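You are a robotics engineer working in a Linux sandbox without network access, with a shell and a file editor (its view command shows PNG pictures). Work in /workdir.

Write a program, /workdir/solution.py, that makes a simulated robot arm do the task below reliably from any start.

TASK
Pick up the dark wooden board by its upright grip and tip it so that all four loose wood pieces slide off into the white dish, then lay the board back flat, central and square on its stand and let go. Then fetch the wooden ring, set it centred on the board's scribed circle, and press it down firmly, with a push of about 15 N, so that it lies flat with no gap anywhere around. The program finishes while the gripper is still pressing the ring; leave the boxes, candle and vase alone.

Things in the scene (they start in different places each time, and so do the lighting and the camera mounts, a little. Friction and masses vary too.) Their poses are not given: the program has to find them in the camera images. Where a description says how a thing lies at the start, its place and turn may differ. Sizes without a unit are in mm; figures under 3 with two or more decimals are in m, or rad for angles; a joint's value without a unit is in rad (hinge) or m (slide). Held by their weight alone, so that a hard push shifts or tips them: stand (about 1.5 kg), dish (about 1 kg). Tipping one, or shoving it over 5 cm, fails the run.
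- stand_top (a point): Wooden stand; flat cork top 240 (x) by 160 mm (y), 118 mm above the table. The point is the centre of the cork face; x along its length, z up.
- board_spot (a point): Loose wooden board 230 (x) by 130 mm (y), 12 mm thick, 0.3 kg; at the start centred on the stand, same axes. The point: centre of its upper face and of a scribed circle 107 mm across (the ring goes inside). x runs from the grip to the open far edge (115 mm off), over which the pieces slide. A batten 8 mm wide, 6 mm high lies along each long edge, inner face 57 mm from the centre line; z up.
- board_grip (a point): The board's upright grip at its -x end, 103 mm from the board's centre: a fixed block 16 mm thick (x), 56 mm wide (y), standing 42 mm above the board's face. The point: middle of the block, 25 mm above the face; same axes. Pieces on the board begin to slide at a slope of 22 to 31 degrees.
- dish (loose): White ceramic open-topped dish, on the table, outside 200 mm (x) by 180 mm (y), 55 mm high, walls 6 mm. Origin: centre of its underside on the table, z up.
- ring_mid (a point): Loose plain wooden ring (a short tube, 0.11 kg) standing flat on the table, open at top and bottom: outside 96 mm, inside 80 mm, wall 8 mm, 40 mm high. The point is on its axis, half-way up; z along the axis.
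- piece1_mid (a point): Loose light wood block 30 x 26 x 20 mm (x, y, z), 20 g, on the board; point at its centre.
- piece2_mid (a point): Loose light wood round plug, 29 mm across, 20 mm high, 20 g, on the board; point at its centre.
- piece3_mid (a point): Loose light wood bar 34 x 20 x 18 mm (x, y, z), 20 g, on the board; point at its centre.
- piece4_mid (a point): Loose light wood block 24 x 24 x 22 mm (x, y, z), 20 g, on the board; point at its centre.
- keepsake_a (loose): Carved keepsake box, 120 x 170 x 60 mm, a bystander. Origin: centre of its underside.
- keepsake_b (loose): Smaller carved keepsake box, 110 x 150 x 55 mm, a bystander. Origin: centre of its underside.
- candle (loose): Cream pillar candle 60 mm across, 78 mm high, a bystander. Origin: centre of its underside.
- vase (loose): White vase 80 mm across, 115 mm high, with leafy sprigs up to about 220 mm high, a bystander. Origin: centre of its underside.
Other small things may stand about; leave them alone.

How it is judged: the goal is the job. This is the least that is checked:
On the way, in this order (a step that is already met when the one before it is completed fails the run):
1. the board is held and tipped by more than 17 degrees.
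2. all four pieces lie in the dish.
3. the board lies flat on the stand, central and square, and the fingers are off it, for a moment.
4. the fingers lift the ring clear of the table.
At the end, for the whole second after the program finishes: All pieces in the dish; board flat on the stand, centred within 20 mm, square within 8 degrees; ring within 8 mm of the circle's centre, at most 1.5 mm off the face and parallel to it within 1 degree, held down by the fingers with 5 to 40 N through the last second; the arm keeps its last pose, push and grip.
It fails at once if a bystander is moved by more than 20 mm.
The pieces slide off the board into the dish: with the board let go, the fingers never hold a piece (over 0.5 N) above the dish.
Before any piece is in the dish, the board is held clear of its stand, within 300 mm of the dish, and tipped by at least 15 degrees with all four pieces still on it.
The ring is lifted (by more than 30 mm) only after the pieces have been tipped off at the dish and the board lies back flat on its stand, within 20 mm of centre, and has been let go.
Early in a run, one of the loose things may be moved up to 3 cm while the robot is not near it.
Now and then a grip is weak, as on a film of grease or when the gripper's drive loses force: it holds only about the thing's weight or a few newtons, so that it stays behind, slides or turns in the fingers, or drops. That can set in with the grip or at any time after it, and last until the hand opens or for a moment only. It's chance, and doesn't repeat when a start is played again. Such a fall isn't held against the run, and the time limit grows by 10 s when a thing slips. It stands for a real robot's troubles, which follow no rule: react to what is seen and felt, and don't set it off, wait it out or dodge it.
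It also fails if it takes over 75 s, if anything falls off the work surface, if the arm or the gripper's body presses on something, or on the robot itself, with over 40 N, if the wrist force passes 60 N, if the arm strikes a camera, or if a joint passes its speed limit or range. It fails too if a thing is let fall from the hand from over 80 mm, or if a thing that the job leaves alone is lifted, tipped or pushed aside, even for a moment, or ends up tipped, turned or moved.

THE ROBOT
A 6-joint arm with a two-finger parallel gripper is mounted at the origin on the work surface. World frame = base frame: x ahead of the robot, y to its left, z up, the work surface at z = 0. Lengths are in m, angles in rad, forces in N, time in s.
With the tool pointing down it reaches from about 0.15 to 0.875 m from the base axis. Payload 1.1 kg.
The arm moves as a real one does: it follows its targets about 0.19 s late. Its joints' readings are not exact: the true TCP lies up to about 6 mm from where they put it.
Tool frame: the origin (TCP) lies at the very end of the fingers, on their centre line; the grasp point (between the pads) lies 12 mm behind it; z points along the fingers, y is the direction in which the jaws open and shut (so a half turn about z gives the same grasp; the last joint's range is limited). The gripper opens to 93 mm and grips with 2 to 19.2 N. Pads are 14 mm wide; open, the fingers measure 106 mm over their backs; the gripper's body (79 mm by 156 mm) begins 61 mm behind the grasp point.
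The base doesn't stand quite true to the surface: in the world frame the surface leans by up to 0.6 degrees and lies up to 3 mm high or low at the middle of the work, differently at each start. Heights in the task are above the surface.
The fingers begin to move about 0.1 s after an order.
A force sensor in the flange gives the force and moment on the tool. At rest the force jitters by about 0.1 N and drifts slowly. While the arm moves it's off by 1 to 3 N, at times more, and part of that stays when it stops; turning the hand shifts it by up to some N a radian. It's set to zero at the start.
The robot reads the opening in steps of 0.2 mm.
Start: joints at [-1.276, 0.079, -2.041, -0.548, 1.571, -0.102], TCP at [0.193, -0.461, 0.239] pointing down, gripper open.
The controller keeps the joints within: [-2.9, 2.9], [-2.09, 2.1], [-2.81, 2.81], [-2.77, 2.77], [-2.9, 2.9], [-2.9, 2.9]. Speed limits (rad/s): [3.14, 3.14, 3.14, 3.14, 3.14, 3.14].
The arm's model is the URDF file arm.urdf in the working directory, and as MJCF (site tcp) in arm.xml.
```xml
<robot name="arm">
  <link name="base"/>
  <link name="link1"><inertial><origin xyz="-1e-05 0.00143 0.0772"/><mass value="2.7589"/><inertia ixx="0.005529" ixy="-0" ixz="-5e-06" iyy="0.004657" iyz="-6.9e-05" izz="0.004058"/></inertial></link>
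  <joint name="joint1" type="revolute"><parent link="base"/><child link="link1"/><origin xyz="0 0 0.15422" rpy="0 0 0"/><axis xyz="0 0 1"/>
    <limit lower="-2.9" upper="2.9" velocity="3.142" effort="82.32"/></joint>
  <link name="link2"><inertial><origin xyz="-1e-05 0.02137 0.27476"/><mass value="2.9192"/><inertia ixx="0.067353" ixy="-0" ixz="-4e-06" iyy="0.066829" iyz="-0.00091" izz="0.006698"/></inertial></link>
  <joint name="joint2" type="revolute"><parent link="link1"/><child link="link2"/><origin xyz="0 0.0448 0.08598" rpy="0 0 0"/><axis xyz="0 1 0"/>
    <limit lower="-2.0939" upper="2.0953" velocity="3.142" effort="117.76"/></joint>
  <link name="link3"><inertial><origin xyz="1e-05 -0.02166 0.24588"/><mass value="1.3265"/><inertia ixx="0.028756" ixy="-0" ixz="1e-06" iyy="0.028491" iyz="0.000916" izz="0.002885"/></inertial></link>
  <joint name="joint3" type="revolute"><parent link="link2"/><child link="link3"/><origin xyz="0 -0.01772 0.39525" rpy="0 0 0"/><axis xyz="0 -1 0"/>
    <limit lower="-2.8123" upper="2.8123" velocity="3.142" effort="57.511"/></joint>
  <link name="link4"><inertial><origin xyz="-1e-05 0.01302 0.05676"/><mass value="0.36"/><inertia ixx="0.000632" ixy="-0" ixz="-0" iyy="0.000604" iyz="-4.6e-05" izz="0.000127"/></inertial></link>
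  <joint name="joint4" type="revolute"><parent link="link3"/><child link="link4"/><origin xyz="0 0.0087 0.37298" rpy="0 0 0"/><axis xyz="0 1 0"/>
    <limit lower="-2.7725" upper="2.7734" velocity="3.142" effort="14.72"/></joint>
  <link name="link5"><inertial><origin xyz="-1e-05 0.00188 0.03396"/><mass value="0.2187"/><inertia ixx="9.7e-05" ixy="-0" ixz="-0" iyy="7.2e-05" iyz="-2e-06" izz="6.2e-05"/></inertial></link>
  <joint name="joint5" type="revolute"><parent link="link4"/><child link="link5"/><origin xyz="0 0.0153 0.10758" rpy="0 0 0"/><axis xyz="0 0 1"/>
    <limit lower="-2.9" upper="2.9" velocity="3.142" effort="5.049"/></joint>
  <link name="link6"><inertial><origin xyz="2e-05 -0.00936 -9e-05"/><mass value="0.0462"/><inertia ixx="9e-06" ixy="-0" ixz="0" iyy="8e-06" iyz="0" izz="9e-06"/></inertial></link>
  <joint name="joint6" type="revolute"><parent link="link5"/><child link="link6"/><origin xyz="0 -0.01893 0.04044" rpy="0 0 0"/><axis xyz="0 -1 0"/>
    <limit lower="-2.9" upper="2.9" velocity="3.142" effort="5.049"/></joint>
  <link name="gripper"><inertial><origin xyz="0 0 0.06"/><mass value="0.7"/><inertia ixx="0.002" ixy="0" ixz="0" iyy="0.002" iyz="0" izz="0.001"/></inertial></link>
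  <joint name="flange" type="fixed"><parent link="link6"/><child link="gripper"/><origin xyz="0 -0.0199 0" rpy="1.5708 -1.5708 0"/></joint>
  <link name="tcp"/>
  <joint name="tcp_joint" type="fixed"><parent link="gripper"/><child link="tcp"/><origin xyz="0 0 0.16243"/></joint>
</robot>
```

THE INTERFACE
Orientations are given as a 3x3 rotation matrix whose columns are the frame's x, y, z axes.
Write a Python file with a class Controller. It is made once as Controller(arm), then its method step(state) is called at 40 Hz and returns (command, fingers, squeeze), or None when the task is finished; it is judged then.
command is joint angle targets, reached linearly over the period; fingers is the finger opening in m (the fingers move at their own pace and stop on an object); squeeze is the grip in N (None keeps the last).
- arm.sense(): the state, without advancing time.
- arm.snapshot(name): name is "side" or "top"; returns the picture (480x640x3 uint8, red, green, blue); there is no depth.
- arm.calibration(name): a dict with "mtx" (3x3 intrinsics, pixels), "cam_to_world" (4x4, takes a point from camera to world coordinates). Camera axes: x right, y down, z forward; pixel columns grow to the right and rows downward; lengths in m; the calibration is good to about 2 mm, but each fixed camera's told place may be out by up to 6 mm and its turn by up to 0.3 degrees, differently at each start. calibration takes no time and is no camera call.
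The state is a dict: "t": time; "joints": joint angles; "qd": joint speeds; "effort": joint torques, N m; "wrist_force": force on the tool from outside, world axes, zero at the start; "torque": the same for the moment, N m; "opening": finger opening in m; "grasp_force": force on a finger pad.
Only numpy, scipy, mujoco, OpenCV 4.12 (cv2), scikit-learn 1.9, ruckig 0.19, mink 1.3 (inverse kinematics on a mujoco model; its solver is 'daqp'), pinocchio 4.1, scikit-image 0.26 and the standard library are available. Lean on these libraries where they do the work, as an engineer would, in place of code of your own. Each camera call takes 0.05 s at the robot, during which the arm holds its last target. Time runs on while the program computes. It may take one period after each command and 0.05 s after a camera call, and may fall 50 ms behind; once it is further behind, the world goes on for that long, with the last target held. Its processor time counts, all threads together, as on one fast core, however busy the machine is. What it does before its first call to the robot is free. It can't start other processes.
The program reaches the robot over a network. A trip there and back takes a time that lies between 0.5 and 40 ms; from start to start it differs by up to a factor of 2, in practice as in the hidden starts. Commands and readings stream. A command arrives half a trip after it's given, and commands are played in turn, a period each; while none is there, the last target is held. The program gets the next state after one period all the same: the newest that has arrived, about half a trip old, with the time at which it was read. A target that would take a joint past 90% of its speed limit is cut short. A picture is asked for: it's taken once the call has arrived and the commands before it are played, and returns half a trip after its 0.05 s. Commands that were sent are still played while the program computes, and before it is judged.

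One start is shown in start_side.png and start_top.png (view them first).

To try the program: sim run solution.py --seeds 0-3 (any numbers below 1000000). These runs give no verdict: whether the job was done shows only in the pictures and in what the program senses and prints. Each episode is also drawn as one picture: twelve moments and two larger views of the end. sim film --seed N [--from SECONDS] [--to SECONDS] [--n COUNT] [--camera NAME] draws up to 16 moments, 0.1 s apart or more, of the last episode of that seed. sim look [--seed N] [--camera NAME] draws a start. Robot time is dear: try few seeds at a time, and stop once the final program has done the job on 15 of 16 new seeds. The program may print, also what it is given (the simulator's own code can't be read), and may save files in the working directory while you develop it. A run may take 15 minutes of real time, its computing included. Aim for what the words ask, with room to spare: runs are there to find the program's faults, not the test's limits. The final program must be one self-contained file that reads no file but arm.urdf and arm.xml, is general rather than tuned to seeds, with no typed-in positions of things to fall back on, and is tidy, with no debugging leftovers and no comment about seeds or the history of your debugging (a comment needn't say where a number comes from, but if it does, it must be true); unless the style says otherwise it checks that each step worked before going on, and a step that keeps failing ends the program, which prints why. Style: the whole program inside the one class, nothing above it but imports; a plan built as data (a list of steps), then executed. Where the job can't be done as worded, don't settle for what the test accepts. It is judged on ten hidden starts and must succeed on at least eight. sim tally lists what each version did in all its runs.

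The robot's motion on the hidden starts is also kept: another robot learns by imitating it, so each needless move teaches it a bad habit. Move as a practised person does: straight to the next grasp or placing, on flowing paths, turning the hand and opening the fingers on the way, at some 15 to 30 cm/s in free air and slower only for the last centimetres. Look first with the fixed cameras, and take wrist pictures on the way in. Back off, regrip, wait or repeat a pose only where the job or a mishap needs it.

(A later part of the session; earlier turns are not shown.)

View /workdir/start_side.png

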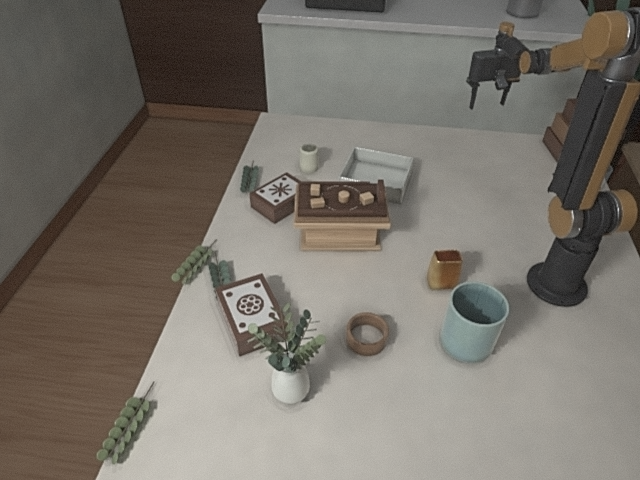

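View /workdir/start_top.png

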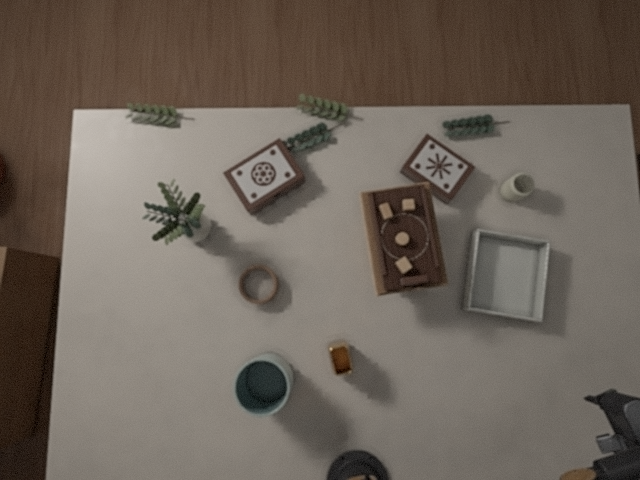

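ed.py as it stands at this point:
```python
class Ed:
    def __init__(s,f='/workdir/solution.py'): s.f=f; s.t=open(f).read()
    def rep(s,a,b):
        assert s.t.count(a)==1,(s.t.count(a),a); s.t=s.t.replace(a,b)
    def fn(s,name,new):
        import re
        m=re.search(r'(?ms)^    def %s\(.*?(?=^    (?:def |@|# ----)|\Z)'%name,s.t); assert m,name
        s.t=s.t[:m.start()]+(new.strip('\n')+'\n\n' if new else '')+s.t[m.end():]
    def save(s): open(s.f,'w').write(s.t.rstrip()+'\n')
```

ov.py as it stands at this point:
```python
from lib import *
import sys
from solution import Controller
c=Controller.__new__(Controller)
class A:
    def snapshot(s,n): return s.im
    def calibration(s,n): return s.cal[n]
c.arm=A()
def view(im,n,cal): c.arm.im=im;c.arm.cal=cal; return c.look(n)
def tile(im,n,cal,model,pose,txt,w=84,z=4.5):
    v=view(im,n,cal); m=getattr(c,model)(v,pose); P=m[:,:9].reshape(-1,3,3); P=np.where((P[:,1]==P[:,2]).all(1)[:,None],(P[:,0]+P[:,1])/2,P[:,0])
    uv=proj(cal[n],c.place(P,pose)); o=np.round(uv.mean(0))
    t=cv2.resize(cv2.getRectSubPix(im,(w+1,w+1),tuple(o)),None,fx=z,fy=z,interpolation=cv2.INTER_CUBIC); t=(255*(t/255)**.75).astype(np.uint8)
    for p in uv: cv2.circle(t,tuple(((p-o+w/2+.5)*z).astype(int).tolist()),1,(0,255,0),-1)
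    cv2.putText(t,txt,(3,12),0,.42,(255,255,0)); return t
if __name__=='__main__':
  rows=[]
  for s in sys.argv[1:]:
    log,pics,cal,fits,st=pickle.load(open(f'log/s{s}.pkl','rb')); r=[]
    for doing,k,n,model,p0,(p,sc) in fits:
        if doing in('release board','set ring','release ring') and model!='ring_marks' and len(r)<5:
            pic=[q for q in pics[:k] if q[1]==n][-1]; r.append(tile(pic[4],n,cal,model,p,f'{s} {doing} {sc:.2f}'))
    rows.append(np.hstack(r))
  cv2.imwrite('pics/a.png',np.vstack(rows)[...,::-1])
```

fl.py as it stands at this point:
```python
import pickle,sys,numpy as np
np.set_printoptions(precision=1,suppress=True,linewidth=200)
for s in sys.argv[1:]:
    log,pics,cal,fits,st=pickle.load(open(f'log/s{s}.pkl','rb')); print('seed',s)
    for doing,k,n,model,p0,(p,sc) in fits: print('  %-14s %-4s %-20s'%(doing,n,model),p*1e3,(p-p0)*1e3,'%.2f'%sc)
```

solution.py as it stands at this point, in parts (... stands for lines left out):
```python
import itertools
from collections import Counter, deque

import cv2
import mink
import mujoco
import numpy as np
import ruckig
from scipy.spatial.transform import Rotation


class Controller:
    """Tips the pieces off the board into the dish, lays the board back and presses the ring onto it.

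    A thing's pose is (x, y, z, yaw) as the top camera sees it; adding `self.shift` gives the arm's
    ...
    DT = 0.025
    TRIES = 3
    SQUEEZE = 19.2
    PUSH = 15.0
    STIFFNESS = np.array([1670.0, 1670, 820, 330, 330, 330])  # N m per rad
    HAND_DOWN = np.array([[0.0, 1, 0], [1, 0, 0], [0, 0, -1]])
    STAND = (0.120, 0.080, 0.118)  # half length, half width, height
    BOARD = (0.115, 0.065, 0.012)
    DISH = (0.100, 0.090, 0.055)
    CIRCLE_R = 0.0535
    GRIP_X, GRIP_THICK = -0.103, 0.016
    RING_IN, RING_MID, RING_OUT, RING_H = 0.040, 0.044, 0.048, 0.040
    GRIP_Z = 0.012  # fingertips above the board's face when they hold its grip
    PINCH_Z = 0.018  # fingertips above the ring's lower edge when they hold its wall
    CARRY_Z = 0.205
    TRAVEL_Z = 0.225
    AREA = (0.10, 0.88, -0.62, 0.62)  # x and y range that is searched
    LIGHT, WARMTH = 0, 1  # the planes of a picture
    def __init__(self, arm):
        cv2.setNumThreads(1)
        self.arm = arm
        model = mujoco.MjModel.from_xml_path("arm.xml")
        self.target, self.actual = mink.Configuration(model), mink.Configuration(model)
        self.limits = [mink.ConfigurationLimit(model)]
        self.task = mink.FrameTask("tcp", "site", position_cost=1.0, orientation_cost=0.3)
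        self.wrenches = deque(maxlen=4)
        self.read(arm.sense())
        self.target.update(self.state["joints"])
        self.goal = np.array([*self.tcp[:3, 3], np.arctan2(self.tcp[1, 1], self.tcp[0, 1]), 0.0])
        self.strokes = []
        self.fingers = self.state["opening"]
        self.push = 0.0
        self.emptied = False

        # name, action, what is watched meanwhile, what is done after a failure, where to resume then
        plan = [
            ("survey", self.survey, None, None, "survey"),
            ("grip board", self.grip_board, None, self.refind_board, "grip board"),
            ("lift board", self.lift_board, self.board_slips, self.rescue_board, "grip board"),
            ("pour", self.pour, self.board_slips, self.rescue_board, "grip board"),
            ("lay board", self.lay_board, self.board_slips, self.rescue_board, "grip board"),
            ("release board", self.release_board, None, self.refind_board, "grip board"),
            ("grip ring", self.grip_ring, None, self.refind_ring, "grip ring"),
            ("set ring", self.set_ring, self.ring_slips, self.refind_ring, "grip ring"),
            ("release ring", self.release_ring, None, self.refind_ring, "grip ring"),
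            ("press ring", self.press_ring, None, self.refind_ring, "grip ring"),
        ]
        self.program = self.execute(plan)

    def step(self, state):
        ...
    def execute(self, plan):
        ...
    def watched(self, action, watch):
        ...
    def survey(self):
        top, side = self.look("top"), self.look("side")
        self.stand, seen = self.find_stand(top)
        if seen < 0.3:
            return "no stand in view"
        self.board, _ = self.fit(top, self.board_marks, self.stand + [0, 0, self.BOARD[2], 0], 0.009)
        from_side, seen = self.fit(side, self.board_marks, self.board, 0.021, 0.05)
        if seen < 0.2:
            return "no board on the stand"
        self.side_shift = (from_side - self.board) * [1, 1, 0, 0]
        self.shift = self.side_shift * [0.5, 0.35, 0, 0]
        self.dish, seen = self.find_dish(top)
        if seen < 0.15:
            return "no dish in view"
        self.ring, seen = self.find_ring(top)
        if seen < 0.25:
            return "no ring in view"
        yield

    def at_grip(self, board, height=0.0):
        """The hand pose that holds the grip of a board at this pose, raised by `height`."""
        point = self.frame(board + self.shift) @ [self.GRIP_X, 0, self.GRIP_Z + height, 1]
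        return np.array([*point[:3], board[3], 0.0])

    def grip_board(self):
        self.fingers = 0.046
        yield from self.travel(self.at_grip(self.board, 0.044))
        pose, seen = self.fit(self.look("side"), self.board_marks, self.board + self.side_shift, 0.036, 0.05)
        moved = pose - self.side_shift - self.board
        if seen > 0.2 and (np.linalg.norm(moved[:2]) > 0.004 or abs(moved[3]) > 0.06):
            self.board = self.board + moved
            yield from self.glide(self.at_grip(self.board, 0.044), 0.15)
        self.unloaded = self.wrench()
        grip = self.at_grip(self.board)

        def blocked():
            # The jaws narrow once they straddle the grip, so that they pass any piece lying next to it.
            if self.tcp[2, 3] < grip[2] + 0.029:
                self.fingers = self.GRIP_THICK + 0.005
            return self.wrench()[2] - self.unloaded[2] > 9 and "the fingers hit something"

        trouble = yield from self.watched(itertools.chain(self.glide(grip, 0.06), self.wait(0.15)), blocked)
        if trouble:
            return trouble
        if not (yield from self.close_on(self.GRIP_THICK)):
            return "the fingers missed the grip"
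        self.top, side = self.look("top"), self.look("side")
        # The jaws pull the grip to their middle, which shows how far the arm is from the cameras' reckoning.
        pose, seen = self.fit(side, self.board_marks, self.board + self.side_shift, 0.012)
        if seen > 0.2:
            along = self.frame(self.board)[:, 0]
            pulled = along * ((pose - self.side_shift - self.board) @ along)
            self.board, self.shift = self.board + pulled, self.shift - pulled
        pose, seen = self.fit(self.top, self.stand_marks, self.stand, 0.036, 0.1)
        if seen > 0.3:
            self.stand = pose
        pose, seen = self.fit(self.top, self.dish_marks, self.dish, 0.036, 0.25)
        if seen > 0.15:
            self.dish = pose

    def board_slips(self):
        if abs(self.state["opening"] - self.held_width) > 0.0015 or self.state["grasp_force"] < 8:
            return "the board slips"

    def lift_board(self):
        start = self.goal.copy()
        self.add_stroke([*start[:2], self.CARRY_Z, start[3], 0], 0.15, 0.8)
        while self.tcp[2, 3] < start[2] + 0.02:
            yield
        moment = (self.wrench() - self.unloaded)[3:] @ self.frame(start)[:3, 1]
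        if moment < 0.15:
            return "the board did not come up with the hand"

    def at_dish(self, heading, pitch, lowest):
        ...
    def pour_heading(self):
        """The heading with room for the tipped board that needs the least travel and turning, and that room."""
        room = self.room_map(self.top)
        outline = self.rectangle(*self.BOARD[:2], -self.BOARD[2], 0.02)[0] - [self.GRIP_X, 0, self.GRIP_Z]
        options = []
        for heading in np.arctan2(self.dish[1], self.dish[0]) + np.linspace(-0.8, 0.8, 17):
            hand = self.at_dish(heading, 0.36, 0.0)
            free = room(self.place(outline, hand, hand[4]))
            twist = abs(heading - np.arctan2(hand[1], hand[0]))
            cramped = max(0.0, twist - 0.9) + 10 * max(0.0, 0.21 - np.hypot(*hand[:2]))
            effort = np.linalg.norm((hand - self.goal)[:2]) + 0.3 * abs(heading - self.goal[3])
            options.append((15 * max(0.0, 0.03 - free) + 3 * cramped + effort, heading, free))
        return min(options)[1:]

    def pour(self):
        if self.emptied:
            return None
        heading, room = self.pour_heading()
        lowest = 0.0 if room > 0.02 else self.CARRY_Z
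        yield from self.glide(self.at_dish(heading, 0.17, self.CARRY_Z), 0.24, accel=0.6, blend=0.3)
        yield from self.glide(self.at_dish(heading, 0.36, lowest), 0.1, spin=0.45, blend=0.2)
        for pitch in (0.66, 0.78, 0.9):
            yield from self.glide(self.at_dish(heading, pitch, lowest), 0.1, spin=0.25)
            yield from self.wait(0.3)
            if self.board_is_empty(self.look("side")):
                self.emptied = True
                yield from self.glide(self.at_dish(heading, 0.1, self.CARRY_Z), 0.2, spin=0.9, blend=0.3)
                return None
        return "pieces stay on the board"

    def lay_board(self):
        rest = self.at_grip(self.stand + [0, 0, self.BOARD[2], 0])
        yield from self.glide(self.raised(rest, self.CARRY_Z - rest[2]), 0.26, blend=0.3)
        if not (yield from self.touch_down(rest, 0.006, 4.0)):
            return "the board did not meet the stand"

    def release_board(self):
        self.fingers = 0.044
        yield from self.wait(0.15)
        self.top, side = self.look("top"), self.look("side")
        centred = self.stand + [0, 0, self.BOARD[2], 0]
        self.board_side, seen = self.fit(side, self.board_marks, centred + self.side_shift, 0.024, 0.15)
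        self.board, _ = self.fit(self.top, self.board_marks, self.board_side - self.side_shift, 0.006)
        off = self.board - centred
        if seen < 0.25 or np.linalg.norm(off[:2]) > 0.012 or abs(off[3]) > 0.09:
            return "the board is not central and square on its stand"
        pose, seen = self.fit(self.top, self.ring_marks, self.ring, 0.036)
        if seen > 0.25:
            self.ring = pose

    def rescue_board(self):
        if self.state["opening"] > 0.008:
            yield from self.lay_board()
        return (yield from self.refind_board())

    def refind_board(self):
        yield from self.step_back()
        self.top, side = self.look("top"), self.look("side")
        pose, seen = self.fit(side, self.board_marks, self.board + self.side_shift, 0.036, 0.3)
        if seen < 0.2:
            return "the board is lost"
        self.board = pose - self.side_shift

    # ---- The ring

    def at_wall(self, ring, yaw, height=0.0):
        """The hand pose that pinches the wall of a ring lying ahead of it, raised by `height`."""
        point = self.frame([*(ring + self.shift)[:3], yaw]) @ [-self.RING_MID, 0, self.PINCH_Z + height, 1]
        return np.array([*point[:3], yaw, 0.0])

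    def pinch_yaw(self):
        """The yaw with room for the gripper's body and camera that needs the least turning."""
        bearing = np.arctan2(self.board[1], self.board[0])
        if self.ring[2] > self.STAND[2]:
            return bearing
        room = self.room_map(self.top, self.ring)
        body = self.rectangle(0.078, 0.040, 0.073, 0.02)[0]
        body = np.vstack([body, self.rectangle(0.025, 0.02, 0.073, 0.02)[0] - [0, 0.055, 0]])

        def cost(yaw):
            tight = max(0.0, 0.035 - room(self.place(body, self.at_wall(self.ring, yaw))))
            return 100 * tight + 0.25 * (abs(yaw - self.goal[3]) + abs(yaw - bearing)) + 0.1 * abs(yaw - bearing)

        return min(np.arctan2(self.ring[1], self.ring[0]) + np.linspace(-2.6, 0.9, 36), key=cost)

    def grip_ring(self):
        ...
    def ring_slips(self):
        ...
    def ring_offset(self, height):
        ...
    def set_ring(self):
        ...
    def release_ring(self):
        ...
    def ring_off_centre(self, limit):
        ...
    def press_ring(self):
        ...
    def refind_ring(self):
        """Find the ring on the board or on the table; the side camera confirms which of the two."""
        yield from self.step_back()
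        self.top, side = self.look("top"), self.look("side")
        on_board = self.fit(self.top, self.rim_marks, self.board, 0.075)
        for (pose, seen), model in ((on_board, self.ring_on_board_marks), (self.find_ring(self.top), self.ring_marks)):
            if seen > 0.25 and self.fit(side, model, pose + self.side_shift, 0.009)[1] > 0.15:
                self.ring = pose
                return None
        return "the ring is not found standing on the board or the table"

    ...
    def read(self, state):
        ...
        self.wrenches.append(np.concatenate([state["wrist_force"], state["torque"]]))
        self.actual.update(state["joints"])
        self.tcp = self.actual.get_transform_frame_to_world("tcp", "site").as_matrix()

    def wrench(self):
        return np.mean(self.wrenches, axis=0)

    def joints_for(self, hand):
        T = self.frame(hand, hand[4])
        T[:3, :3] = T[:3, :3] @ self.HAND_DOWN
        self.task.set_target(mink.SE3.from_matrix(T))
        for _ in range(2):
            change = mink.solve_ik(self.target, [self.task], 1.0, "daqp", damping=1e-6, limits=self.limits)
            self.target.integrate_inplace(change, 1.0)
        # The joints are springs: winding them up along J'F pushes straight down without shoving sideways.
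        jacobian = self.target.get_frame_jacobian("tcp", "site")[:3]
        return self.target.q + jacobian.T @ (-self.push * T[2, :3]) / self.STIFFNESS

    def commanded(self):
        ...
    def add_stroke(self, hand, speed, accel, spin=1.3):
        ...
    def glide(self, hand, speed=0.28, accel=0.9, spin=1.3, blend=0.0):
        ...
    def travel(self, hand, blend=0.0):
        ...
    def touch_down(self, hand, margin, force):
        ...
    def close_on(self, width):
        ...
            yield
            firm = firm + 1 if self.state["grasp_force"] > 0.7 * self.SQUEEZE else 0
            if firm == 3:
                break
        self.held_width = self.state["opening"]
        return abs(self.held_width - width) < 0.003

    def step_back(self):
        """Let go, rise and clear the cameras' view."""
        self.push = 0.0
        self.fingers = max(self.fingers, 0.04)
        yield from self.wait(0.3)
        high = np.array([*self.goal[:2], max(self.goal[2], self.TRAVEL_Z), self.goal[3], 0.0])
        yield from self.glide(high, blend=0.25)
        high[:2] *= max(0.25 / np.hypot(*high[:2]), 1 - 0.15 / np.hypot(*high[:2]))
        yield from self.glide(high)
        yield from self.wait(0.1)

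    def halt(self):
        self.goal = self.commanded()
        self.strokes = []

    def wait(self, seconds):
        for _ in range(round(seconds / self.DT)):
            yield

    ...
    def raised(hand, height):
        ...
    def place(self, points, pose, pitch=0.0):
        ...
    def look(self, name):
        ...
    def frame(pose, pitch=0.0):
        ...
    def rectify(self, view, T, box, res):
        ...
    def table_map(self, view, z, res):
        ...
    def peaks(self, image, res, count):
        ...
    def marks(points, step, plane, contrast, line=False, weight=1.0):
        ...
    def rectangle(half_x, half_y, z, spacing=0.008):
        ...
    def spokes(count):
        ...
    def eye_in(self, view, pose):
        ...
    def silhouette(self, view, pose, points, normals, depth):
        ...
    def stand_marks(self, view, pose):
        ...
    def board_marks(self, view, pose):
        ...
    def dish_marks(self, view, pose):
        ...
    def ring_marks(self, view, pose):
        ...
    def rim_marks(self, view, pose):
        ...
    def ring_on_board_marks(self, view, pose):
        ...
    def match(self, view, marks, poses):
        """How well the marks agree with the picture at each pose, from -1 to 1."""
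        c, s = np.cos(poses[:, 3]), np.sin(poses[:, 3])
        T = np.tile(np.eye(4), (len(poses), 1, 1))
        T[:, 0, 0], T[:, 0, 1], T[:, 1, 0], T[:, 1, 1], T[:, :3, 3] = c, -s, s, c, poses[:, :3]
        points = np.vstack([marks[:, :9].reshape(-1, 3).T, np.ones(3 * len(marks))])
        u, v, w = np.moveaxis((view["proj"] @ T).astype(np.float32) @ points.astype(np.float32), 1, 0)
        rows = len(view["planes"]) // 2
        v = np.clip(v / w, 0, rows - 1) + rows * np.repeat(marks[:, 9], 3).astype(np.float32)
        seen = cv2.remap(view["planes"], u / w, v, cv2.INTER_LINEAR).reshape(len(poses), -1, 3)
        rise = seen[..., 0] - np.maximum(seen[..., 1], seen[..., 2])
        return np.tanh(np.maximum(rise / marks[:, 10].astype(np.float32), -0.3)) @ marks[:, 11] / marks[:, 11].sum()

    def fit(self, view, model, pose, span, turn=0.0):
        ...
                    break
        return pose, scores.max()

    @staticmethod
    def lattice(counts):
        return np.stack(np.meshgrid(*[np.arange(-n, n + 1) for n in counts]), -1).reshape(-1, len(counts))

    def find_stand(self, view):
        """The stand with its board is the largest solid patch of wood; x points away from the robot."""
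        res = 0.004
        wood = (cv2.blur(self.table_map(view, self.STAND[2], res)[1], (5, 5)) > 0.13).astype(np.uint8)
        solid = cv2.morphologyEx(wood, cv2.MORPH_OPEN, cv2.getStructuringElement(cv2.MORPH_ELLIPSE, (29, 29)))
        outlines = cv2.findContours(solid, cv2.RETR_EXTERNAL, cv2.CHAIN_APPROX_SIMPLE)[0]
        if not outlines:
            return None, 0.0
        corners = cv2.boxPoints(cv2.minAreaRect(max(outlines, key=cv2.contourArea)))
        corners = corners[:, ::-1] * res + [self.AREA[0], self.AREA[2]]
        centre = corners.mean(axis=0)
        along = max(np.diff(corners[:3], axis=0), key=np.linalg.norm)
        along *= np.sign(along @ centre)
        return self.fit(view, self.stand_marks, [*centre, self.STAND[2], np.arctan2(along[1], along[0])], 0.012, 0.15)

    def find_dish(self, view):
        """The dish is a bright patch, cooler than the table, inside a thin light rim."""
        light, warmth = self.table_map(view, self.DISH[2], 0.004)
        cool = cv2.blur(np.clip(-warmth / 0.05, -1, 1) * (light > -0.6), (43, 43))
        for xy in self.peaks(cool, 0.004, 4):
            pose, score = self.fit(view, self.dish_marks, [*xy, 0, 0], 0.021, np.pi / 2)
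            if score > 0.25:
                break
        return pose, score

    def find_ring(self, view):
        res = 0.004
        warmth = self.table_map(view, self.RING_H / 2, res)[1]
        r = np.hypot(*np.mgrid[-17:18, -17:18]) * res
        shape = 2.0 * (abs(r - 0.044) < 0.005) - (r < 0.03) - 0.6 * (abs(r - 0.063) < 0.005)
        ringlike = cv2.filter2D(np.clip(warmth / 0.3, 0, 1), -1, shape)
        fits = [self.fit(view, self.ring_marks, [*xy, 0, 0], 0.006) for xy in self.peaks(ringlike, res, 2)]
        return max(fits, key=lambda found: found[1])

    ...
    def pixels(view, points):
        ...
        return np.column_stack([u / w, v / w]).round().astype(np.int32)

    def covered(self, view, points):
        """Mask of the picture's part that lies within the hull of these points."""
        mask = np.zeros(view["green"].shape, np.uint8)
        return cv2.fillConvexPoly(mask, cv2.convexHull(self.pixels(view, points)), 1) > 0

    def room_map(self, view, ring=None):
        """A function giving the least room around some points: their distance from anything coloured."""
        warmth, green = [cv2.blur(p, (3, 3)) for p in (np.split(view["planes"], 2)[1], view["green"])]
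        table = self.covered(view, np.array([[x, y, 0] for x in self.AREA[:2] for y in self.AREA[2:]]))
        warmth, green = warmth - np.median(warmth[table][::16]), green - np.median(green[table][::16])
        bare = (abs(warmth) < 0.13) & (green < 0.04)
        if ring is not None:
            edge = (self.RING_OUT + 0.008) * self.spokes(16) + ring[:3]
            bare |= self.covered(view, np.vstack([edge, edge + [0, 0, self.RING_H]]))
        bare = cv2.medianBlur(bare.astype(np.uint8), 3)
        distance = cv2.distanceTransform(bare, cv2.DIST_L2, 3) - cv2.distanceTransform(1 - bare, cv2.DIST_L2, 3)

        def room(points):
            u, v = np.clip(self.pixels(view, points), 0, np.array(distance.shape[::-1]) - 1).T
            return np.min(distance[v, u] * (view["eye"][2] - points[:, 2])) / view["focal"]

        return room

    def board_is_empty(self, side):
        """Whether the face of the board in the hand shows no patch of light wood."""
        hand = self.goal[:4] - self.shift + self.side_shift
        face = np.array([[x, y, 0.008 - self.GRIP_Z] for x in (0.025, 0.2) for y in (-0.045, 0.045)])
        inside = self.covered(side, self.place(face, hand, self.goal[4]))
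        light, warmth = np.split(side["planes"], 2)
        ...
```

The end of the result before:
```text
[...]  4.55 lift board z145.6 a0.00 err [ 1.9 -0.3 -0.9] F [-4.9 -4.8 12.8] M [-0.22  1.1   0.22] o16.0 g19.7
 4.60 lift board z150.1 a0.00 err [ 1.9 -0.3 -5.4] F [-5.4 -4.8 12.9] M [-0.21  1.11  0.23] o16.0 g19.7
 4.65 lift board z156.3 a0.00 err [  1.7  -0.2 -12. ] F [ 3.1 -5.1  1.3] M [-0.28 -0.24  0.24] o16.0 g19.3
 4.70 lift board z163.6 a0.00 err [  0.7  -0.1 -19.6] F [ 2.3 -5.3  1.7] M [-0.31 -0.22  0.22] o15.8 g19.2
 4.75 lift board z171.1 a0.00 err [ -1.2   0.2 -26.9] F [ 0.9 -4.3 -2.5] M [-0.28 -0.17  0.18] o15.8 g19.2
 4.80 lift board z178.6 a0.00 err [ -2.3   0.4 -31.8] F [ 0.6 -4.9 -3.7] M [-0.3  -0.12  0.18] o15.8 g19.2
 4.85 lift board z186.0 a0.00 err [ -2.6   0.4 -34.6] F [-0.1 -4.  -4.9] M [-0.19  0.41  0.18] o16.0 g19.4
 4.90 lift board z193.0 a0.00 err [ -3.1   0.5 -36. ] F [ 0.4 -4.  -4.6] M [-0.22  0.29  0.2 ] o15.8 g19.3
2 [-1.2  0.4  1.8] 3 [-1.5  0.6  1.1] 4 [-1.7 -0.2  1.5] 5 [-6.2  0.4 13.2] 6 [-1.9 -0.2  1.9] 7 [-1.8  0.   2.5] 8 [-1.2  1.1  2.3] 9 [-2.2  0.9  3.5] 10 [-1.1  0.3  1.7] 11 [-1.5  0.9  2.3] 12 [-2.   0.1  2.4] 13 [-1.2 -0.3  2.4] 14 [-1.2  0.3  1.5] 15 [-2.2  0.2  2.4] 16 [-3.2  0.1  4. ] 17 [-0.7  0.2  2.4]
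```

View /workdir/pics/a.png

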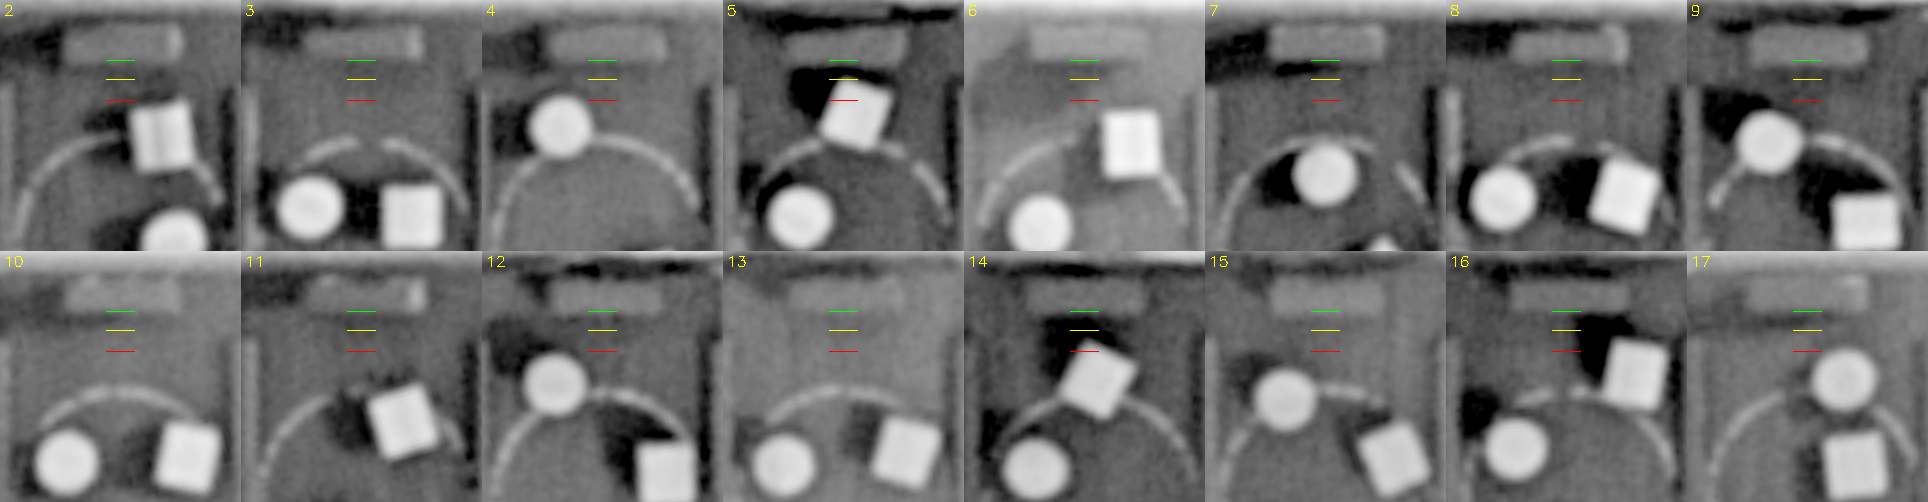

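```bash
cd /workdir; python - <<'E'
from ed import *
e=Ed()
e.rep("from scipy.spatial","from scipy.optimize import differential_evolution\nfrom scipy.spatial")
e.rep('''            ("grip ring", self.grip_ring, None''','''            ("check dish", self.check_dish, None, None, "check dish"),
            ("grip ring", self.grip_ring, None''')
e.rep("        self.emptied = False\n","        self.board_pitch = 0.0\n        self.emptied = False\n")
e.rep('''        top, side = self.look("top"), self.look("side")
        self.stand, seen = self.find_stand(top)''','''        top, side = self.look("top"), self.look("side")
        self.overview = top
        self.stand, seen = self.find_stand(top)''')
e.rep("self.board, _ = self.fit(top, self.board_marks, self.stand + [0, 0, self.BOARD[2], 0], 0.009)","self.board, _ = self.fit(top, self.board_marks, self.board_home(), 0.009)")
e.rep('''            return "no ring in view"
''','''            return "no ring in view"
        self.first_ring = self.ring
''')
e.fn('at_grip','''
    def board_home(self):
        return self.stand + [0, 0, self.BOARD[2], 0]

    def at_grip(self, board, height=0.0, pitch=0.0):
        """The hand pose that holds the grip of a board at this pose, drawn back by `height`."""
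        return np.array([*self.place([self.GRIP_X, 0, self.GRIP_Z + height], board + self.shift, pitch), board[3], pitch])
''')
e.fn('grip_board','''
    def grip_board(self):
        on_stand = self.board[2] == self.board_home()[2]
        self.fingers = 0.046
        yield from self.travel(self.at_grip(self.board, 0.044, self.board_pitch))
        if on_stand:
            moved = self.board_moved(self.look("side"), 0.036)
            if np.linalg.norm(moved[:2]) > 0.004 or abs(moved[3]) > 0.06:
                self.board = self.board + moved
                yield from self.glide(self.at_grip(self.board, 0.044), 0.15)
        self.unloaded = self.wrench()
        grip = self.at_grip(self.board, 0.0, self.board_pitch)

        def blocked():
            # The jaws narrow once they straddle the grip, so that they pass a piece lying next to it.
            if self.tcp[2, 3] < grip[2] + 0.029:
                self.fingers = self.GRIP_THICK + 0.003
            return self.wrench()[2] - self.unloaded[2] > 5.5

        if (yield from self.watched(itertools.chain(self.glide(grip, 0.06), self.wait(0.15)), blocked)):
            if self.tcp[2, 3] > grip[2] + 0.015:
                return "the fingers hit something"
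            # A fingertip has met a piece: grip just above it, so that it stays free to slide.
            self.goal[2] = self.tcp[2, 3] + 0.002
            yield from self.wait(0.3)
        if not (yield from self.close_on(self.GRIP_THICK)):
            return "the fingers missed the grip"
        if on_stand:
            self.top, side = self.look("top"), self.look("side")
            # The jaws pull the grip to their middle, which shows how far the arm is from the cameras' reckoning.
            along = self.frame(self.board)[:, 0]
            pulled = along * (self.board_moved(side, 0.012) @ along)
            self.board, self.shift = self.board + pulled, self.shift - pulled
        self.stand = self.track(self.stand_marks, self.stand, 0.3, turn=0.1)
        self.dish = self.track(self.dish_marks, self.dish, 0.18, turn=0.25)

    def board_moved(self, side, span):
        pose, seen = self.fit(side, self.board_marks, self.board + self.side_shift, span, 0.05)
        return pose - self.side_shift - self.board if seen > 0.2 else np.zeros(4)
''')
e.rep("while self.tcp[2, 3] < start[2] + 0.02:","while self.tcp[2, 3] < self.CARRY_Z - 0.043:")
e.rep('''            if self.board_is_empty(self.look("side")):
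                self.emptied = True
''','''            centre = self.place([-self.GRIP_X, 0, -self.GRIP_Z], self.goal, pitch)
            self.emptied = self.is_empty(self.look("side"), [*centre, heading] - self.shift + self.side_shift, pitch)
            if self.emptied:
''')
e.rep("rest = self.at_grip(self.stand + [0, 0, self.BOARD[2], 0])","rest = self.at_grip(self.board_home())")
e.fn('release_board','''
    def release_board(self):
        self.fingers = 0.044
        yield from self.wait(0.15)
        self.top, side = self.look("top"), self.look("side")
        self.board_side, seen = self.fit(side, self.board_marks, self.board_home() + self.side_shift, 0.024, 0.1)
        self.board, _ = self.fit(self.top, self.board_marks, self.board_side - self.side_shift, 0.003)
        off = self.board - self.board_home()
        if seen < 0.25 or np.linalg.norm(off[:2]) > 0.012 or abs(off[3]) > 0.09:
            return "the board is not central and square on its stand"
        self.ring = self.track(self.ring_marks, self.ring, 0.25)

    def check_dish(self):
        """Pieces can hide one another in the dish, so a short count is held against those seen outside it."""
        inside, outside = self.count_pieces(self.top)
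        if inside < 1.5 or (inside < 3.8 and outside):
            yield
            self.top = self.look("top")
            return "not all the pieces are in the dish"
''')
e.fn('rescue_board','''
    def rescue_board(self):
        """Set a slipping board down at once: on the stand if it is over it, else on a clear part of the table."""
        if self.state["opening"] > 0.008:
            rest = self.at_grip(self.board_home())
            if np.linalg.norm(self.tcp[:2, 3] - rest[:2]) > 0.08:
                rest = self.at_grip(self.clear_spot())
            yield from self.glide(self.raised(rest, 0.04), 0.2, blend=0.2)
            yield from self.touch_down(rest, 0.015, 4.0)
        return (yield from self.refind_board())

    def clear_spot(self):
        """A pose on the table with room for board and hand, reached by trailing the board's sagging end."""
        room = self.room_map(self.overview, also=self.dish_outline())
        cover = self.lattice([4, 2, 0]) * [self.BOARD[0] / 4, self.BOARD[1] / 2, 0]
        cover = np.vstack([cover, self.hand_outline() + [self.GRIP_X, 0, self.GRIP_Z]])
        below = self.frame([*self.tcp[:2, 3], self.BOARD[2], self.goal[3]])

        def cost(step):
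            pose = pose_at(step)
            hand = self.at_grip(pose)
            tight = max(0.0, 0.025 - room(self.place(cover, pose)))
            return 30 * tight + self.awkwardness(hand) + np.linalg.norm(step[:2]) + 2 * max(0.0, step[0]) + 0.2 * abs(step[2])

        def pose_at(step):
            return np.array([*(below @ [step[0] - self.GRIP_X, step[1], 0, 1])[:3], self.goal[3] + step[2]])

        return pose_at(min(self.lattice([4, 4, 1]) * [0.04, 0.04, 0.45] - [0.06, 0, 0], key=cost))
''')
e.fn('refind_board','''
    def refind_board(self):
        """Look for the board on the stand; failing that, step back and look for it in any pose."""
        self.fingers = 0.046
        yield from self.wait(0.35)
        side = self.look("side")
        pose, seen = self.fit(side, self.board_marks, self.board_home() + self.side_shift, 0.045, 0.25)
        self.board, self.board_pitch = pose - self.side_shift, 0.0
        if seen < 0.28:
            yield from self.step_back()
            self.top, side = self.look("top"), self.look("side")
            pose, seen = self.find_fallen_board(self.top, side)
            if seen < 0.2 or abs(pose[4]) > 0.55 or abs(pose[5]) > 0.4:
                return "the board is not found lying with its grip up"
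            self.board, self.board_pitch = pose[:4], pose[4]
        self.emptied = self.emptied or self.is_empty(side, self.board + self.side_shift, self.board_pitch)
''')
e.rep('''            twist = abs(heading - np.arctan2(hand[1], hand[0]))
            cramped = max(0.0, twist - 0.9) + 10 * max(0.0, 0.21 - np.hypot(*hand[:2]))
''','')
e.rep("+ 3 * cramped + effort","+ self.awkwardness(hand) + effort")
e.rep('''        room = self.room_map(self.top, self.ring)
        body = self.rectangle(0.078, 0.040, 0.073, 0.02)[0]
        body = np.vstack([body, self.rectangle(0.025, 0.02, 0.073, 0.02)[0] - [0, 0.055, 0]])
''','''        room = self.room_map(self.overview, except_for=self.ring_outline(self.first_ring))
        body = self.hand_outline()
''')
e.rep('''    def joints_for(''','''    def hand_outline(self):
        """Points around the underside of the gripper's body and of its camera, from the TCP."""
        return np.vstack([self.rectangle(0.078, 0.040, 0.073, 0.02)[0],
                          self.rectangle(0.025, 0.020, 0.073, 0.02)[0] - [0, 0.055, 0]])

    @staticmethod
    def awkwardness(hand):
        """A cost for hand poses that twist the wrist far or crowd the base."""
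        twist = abs(hand[3] - np.arctan2(hand[1], hand[0]))
        return 3 * max(0.0, twist - 0.9) + 30 * max(0.0, 0.21 - np.hypot(*hand[:2]))

    def joints_for(''')
e.fn('step_back','''
    def step_back(self):
        """Let go, rise and swing aside, out of both cameras' way."""
        self.push = 0.0
        if self.fingers < 0.04:
            self.fingers = 0.04
            yield from self.wait(0.25)
        x, y, _, yaw, _ = self.goal
        radius = max(0.3, np.hypot(x, y) - 0.08)
        swing = -0.22 / radius
        bearing = np.arctan2(y, x) + swing
        yield from self.travel(np.array([radius * np.cos(bearing), radius * np.sin(bearing), self.TRAVEL_Z, yaw + swing, 0]))
        yield from self.wait(0.1)
''')
e.rep('''        c, s = np.cos(poses[:, 3]), np.sin(poses[:, 3])
        T = np.tile(np.eye(4), (len(poses), 1, 1))
        T[:, 0, 0], T[:, 0, 1], T[:, 1, 0], T[:, 1, 1], T[:, :3, 3] = c, -s, s, c, poses[:, :3]
''','''        T = np.tile(np.eye(4), (len(poses), 1, 1))
        T[:, :3, :3] = Rotation.from_euler("ZYX"[:poses.shape[1] - 3], poses[:, 3:]).as_matrix()
        T[:, :3, 3] = poses[:, :3]
''')
e.rep('at each pose, from -1 to 1.','at each pose (x, y, z, yaw[, pitch, roll]); 1 is best.')
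e.rep('''    def find_stand(''','''    def track(self, model, pose, least, turn=0.0):
        """A thing's pose in the latest top picture, in case it was moved; the old pose if it is hidden."""
        found, seen = self.fit(self.top, model, pose, 0.036, turn)
        return found if seen > least else pose

    def largest_patch(self, mask, res, width):
        """Centre and yaw, pointing away from the robot, of the largest part of a table map that is `width` wide."""
        disc = cv2.getStructuringElement(cv2.MORPH_ELLIPSE, (round(width / res) | 1,) * 2)
        solid = cv2.morphologyEx(mask.astype(np.uint8), cv2.MORPH_OPEN, disc)
        outlines = cv2.findContours(solid, cv2.RETR_EXTERNAL, cv2.CHAIN_APPROX_SIMPLE)[0]
        if not outlines:
            return None
        corners = cv2.boxPoints(cv2.minAreaRect(max(outlines, key=cv2.contourArea)))
        corners = corners[:, ::-1] * res + [self.AREA[0], self.AREA[2]]
        centre = corners.mean(axis=0)
        along = max(np.diff(corners[:3], axis=0), key=np.linalg.norm)
        along *= np.sign(along @ centre)
        return *centre, np.arctan2(along[1], along[0])

    def find_stand(''')
e.fn('find_stand','''
    def find_stand(self, view):
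        """The stand with its board is the largest solid patch of wood."""
        warmth = self.table_map(view, self.STAND[2], 0.004)[1]
        patch = self.largest_patch(cv2.blur(warmth, (5, 5)) > 0.13, 0.004, 0.116)
        if patch is None:
            return None, 0.0
        return self.fit(view, self.stand_marks, [*patch[:2], self.STAND[2], patch[2]], 0.012, 0.15)

    def find_fallen_board(self, top, side):
        """The pose (x, y, z, yaw, pitch, roll) of the dark board that both cameras agree on."""
        light, warmth = [cv2.blur(p, (5, 5)) for p in self.table_map(top, 0.05, 0.004)]
        patch = self.largest_patch((warmth > 0.13) & (light < -0.4), 0.004, 0.076)
        if patch is None:
            return None, 0.0
        x, y, yaw = patch
        views = ((top, np.zeros(6)), (side, np.append(self.side_shift, [0, 0])))
        points, normals = self.rectangle(*self.BOARD[:2], -0.003, 0.015)
        broad = [self.marks(points, -reach * normals, self.LIGHT, 0.4, weight=0.7) for reach in (0.008, 0.016)]
        marks = [np.vstack([self.board_marks(view, [x, y, 0.05, yaw])[::2], *broad]) for view, _ in views]

        def mismatch(poses):
            return -sum(self.match(view, m, poses.T + shift) for (view, shift), m in zip(views, marks))

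        bounds = [(x - 0.04, x + 0.04), (y - 0.04, y + 0.04), (0.0, 0.16), (yaw - 0.3, yaw + 0.3), (-0.7, 0.7), (-0.5, 0.5)]
        pose = differential_evolution(mismatch, bounds, popsize=20, maxiter=70, tol=0.003, polish=False,
                                      vectorized=True, updating="deferred", rng=0).x
        return pose, np.mean([self.match(view, self.board_marks(view, pose), pose[None] + shift) for view, shift in views])
''')
e.rep('''    def room_map(self, view, ring=None):''','''    def dish_outline(self):
        points = self.rectangle(self.DISH[0] + 0.005, self.DISH[1] + 0.005, 0, 0.05)[0]
        return self.place(np.vstack([points, points + [0, 0, self.DISH[2]]]), self.dish)

    def ring_outline(self, ring):
        points = (self.RING_OUT + 0.008) * self.spokes(16) + ring[:3]
        return np.vstack([points, points + [0, 0, self.RING_H]])

    def room_map(self, view, also=None, except_for=None):''')
e.rep('''        if ring is not None:
            edge = (self.RING_OUT + 0.008) * self.spokes(16) + ring[:3]
            bare |= self.covered(view, np.vstack([edge, edge + [0, 0, self.RING_H]]))
''','''        if also is not None:
            bare &= ~self.covered(view, also)
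        if except_for is not None:
            bare |= self.covered(view, except_for)
''')
e.fn('board_is_empty','''
    def is_empty(self, view, board, pitch):
        """Whether the board's face shows no patch of light wood."""
        face = np.array([[x, y, 0.008] for x in (-0.078, 0.097) for y in (-0.045, 0.045)])
        inside = self.covered(view, self.place(face, board, pitch))
        light, warmth = np.split(view["planes"], 2)
        wood = inside & (light > np.median(light[inside]) + 0.35) & (warmth > 0.25)
        return cv2.erode(wood.astype(np.uint8), np.ones((3, 3))).sum() < 6

    def count_pieces(self, top):
        """How many pieces' worth of wood lies in the dish, and how many new piece-like patches lie outside it."""
        now, before = [np.split(view["planes"], 2)[1] for view in (top, self.overview)]
        table = np.median(before[self.covered(top, self.dish_outline())])
        piece_area = self.PIECE_AREA * (top["focal"] / top["eye"][2]) ** 2
        wood = now > table + 0.2
        in_dish = self.covered(top, self.dish_outline())
        known = cv2.dilate((before > table + 0.2).astype(np.uint8), np.ones((5, 5))) > 0
        fresh = wood & ~known & ~in_dish & ~self.covered(top, self.ring_outline(self.ring))
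        count, labels, stats, _ = cv2.connectedComponentsWithStats(fresh.astype(np.uint8))
        self.dbg=[(round(stats[k,4]/piece_area,1),round(float(now[labels==k].max()-table),2),stats[k,:2].tolist()) for k in range(1,count) if stats[k,4]>.3*piece_area]
        outside = sum(0.5 < stats[k, cv2.CC_STAT_AREA] / piece_area < 4.5 and now[labels == k].max() < table + 0.6
                      for k in range(1, count))
        return np.sum(wood & in_dish) / piece_area, outside
''')
e.rep("    CIRCLE_R","    PIECE_AREA = 0.00067  # of one piece seen from above\n    CIRCLE_R")
e.save()
E
cat > t5.py <<'E'
from ov import *
import time
np.set_printoptions(precision=3,suppress=True,linewidth=200)
for s in range(2,18):
    log,pics,cal,fits,st=pickle.load(open(f'log/s{s}.pkl','rb')); c.__dict__.update(st); c.overview=view(pics[0][4],'top',cal)
    if s<16:
        p=[p for p in pics if p[0]=='release board' and p[1]=='top'][0]; top=view(p[4],'top',cal)
        c.ring=[f[5][0] for f in fits if f[0]=='release board' and f[3]=='ring_marks'][0]
        print(s,c.count_pieces(top),c.dbg, 'full:',c.is_empty(view(pics[1][4],'side',cal),fits[2][5][0],0))
    else:
        t=time.time();print(s,c.find_fallen_board(view(pics[-2][4],'top',cal),view(pics[-1][4],'side',cal)),time.time()-t)
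E
python t5.py
```

```text
2 (np.float64(4.949000885900761), np.int64(0)) [(np.float64(6.3), 0.78, [384, 313]), (np.float64(31.9), 0.73, [350, 335])] full: False
3 (np.float64(3.3516914680366727), np.int64(0)) [(np.float64(0.6), 0.61, [380, 295]), (np.float64(6.6), 0.94, [402, 356]), (np.float64(22.5), 0.71, [363, 377])] full: False
4 (np.float64(4.3559163772586444), np.int64(0)) [(np.float64(7.0), 0.72, [345, 329]), (np.float64(18.5), 0.7, [321, 362])] full: False
5 (np.float64(3.3490460207945785), np.int64(0)) [(np.float64(7.3), 0.71, [389, 339]), (np.float64(25.3), 0.67, [357, 364])] full: False
6 (np.float64(2.0710946574168405), np.int64(1)) [(np.float64(0.6), 0.34, [302, 298]), (np.float64(6.5), 0.47, [345, 349]), (np.float64(16.8), 0.68, [321, 380])] full: False
7 (np.float64(4.545625228512778), np.int64(0)) [(np.float64(7.1), 0.89, [381, 368]), (np.float64(15.4), 0.72, [352, 393])] full: False
8 (np.float64(1.8769071807853825), np.int64(2)) [(np.float64(1.3), 0.34, [346, 178]), (np.float64(1.0), 0.38, [351, 210]), (np.float64(0.6), 0.64, [312, 295]), (np.float64(7.6), 0.98, [349, 347]), (np.float64(17.6), 0.75, [326, 377])] full: False
9 (np.float64(5.168649215766084), np.int64(0)) [(np.float64(7.0), 0.74, [383, 338]), (np.float64(24.8), 0.71, [356, 361])] full: False
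10 (np.float64(4.195549145597613), np.int64(0)) [(np.float64(0.4), 0.35, [314, 286]), (np.float64(7.2), 0.58, [349, 336]), (np.float64(16.9), 0.63, [324, 365]), (np.float64(3.0), 0.66, [323, 462])] full: False
11 (np.float64(4.856831741024815), np.int64(0)) [(np.float64(7.3), 0.81, [404, 368]), (np.float64(0.4), 0.41, [365, 373]), (np.float64(21.2), 0.74, [370, 388])] full: False
12 (np.float64(4.148463937726997), np.int64(0)) [(np.float64(0.6), 0.61, [279, 305]), (np.float64(8.1), 0.71, [331, 347]), (np.float64(16.7), 0.7, [309, 382])] full: False
13 (np.float64(3.0007884093928903), np.int64(0)) [(np.float64(0.4), 0.37, [310, 287]), (np.float64(7.5), 0.63, [351, 332]), (np.float64(17.8), 0.65, [330, 371]), (np.float64(0.7), 0.62, [334, 473])] full: False
14 (np.float64(3.3731351549524002), np.int64(1)) [(np.float64(2.4), 0.91, [413, 310]), (np.float64(1.6), 0.38, [378, 367]), (np.float64(7.1), 0.85, [418, 385]), (np.float64(20.6), 0.76, [374, 401])] full: False
15 (np.float64(1.5289206491408704), np.int64(0)) [(np.float64(7.2), 0.61, [378, 332]), (np.float64(23.3), 0.59, [351, 358])] full: False
16 (array([ 0.351,  0.036,  0.011,  0.667,  0.004, -0.002]), np.float64(0.6431841112128021)) 0.40233588218688965
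17 (array([0.367, 0.077, 0.012, 0.023, 0.005, 0.007]), np.float64(0.483337979037643)) 0.47807979583740234
```

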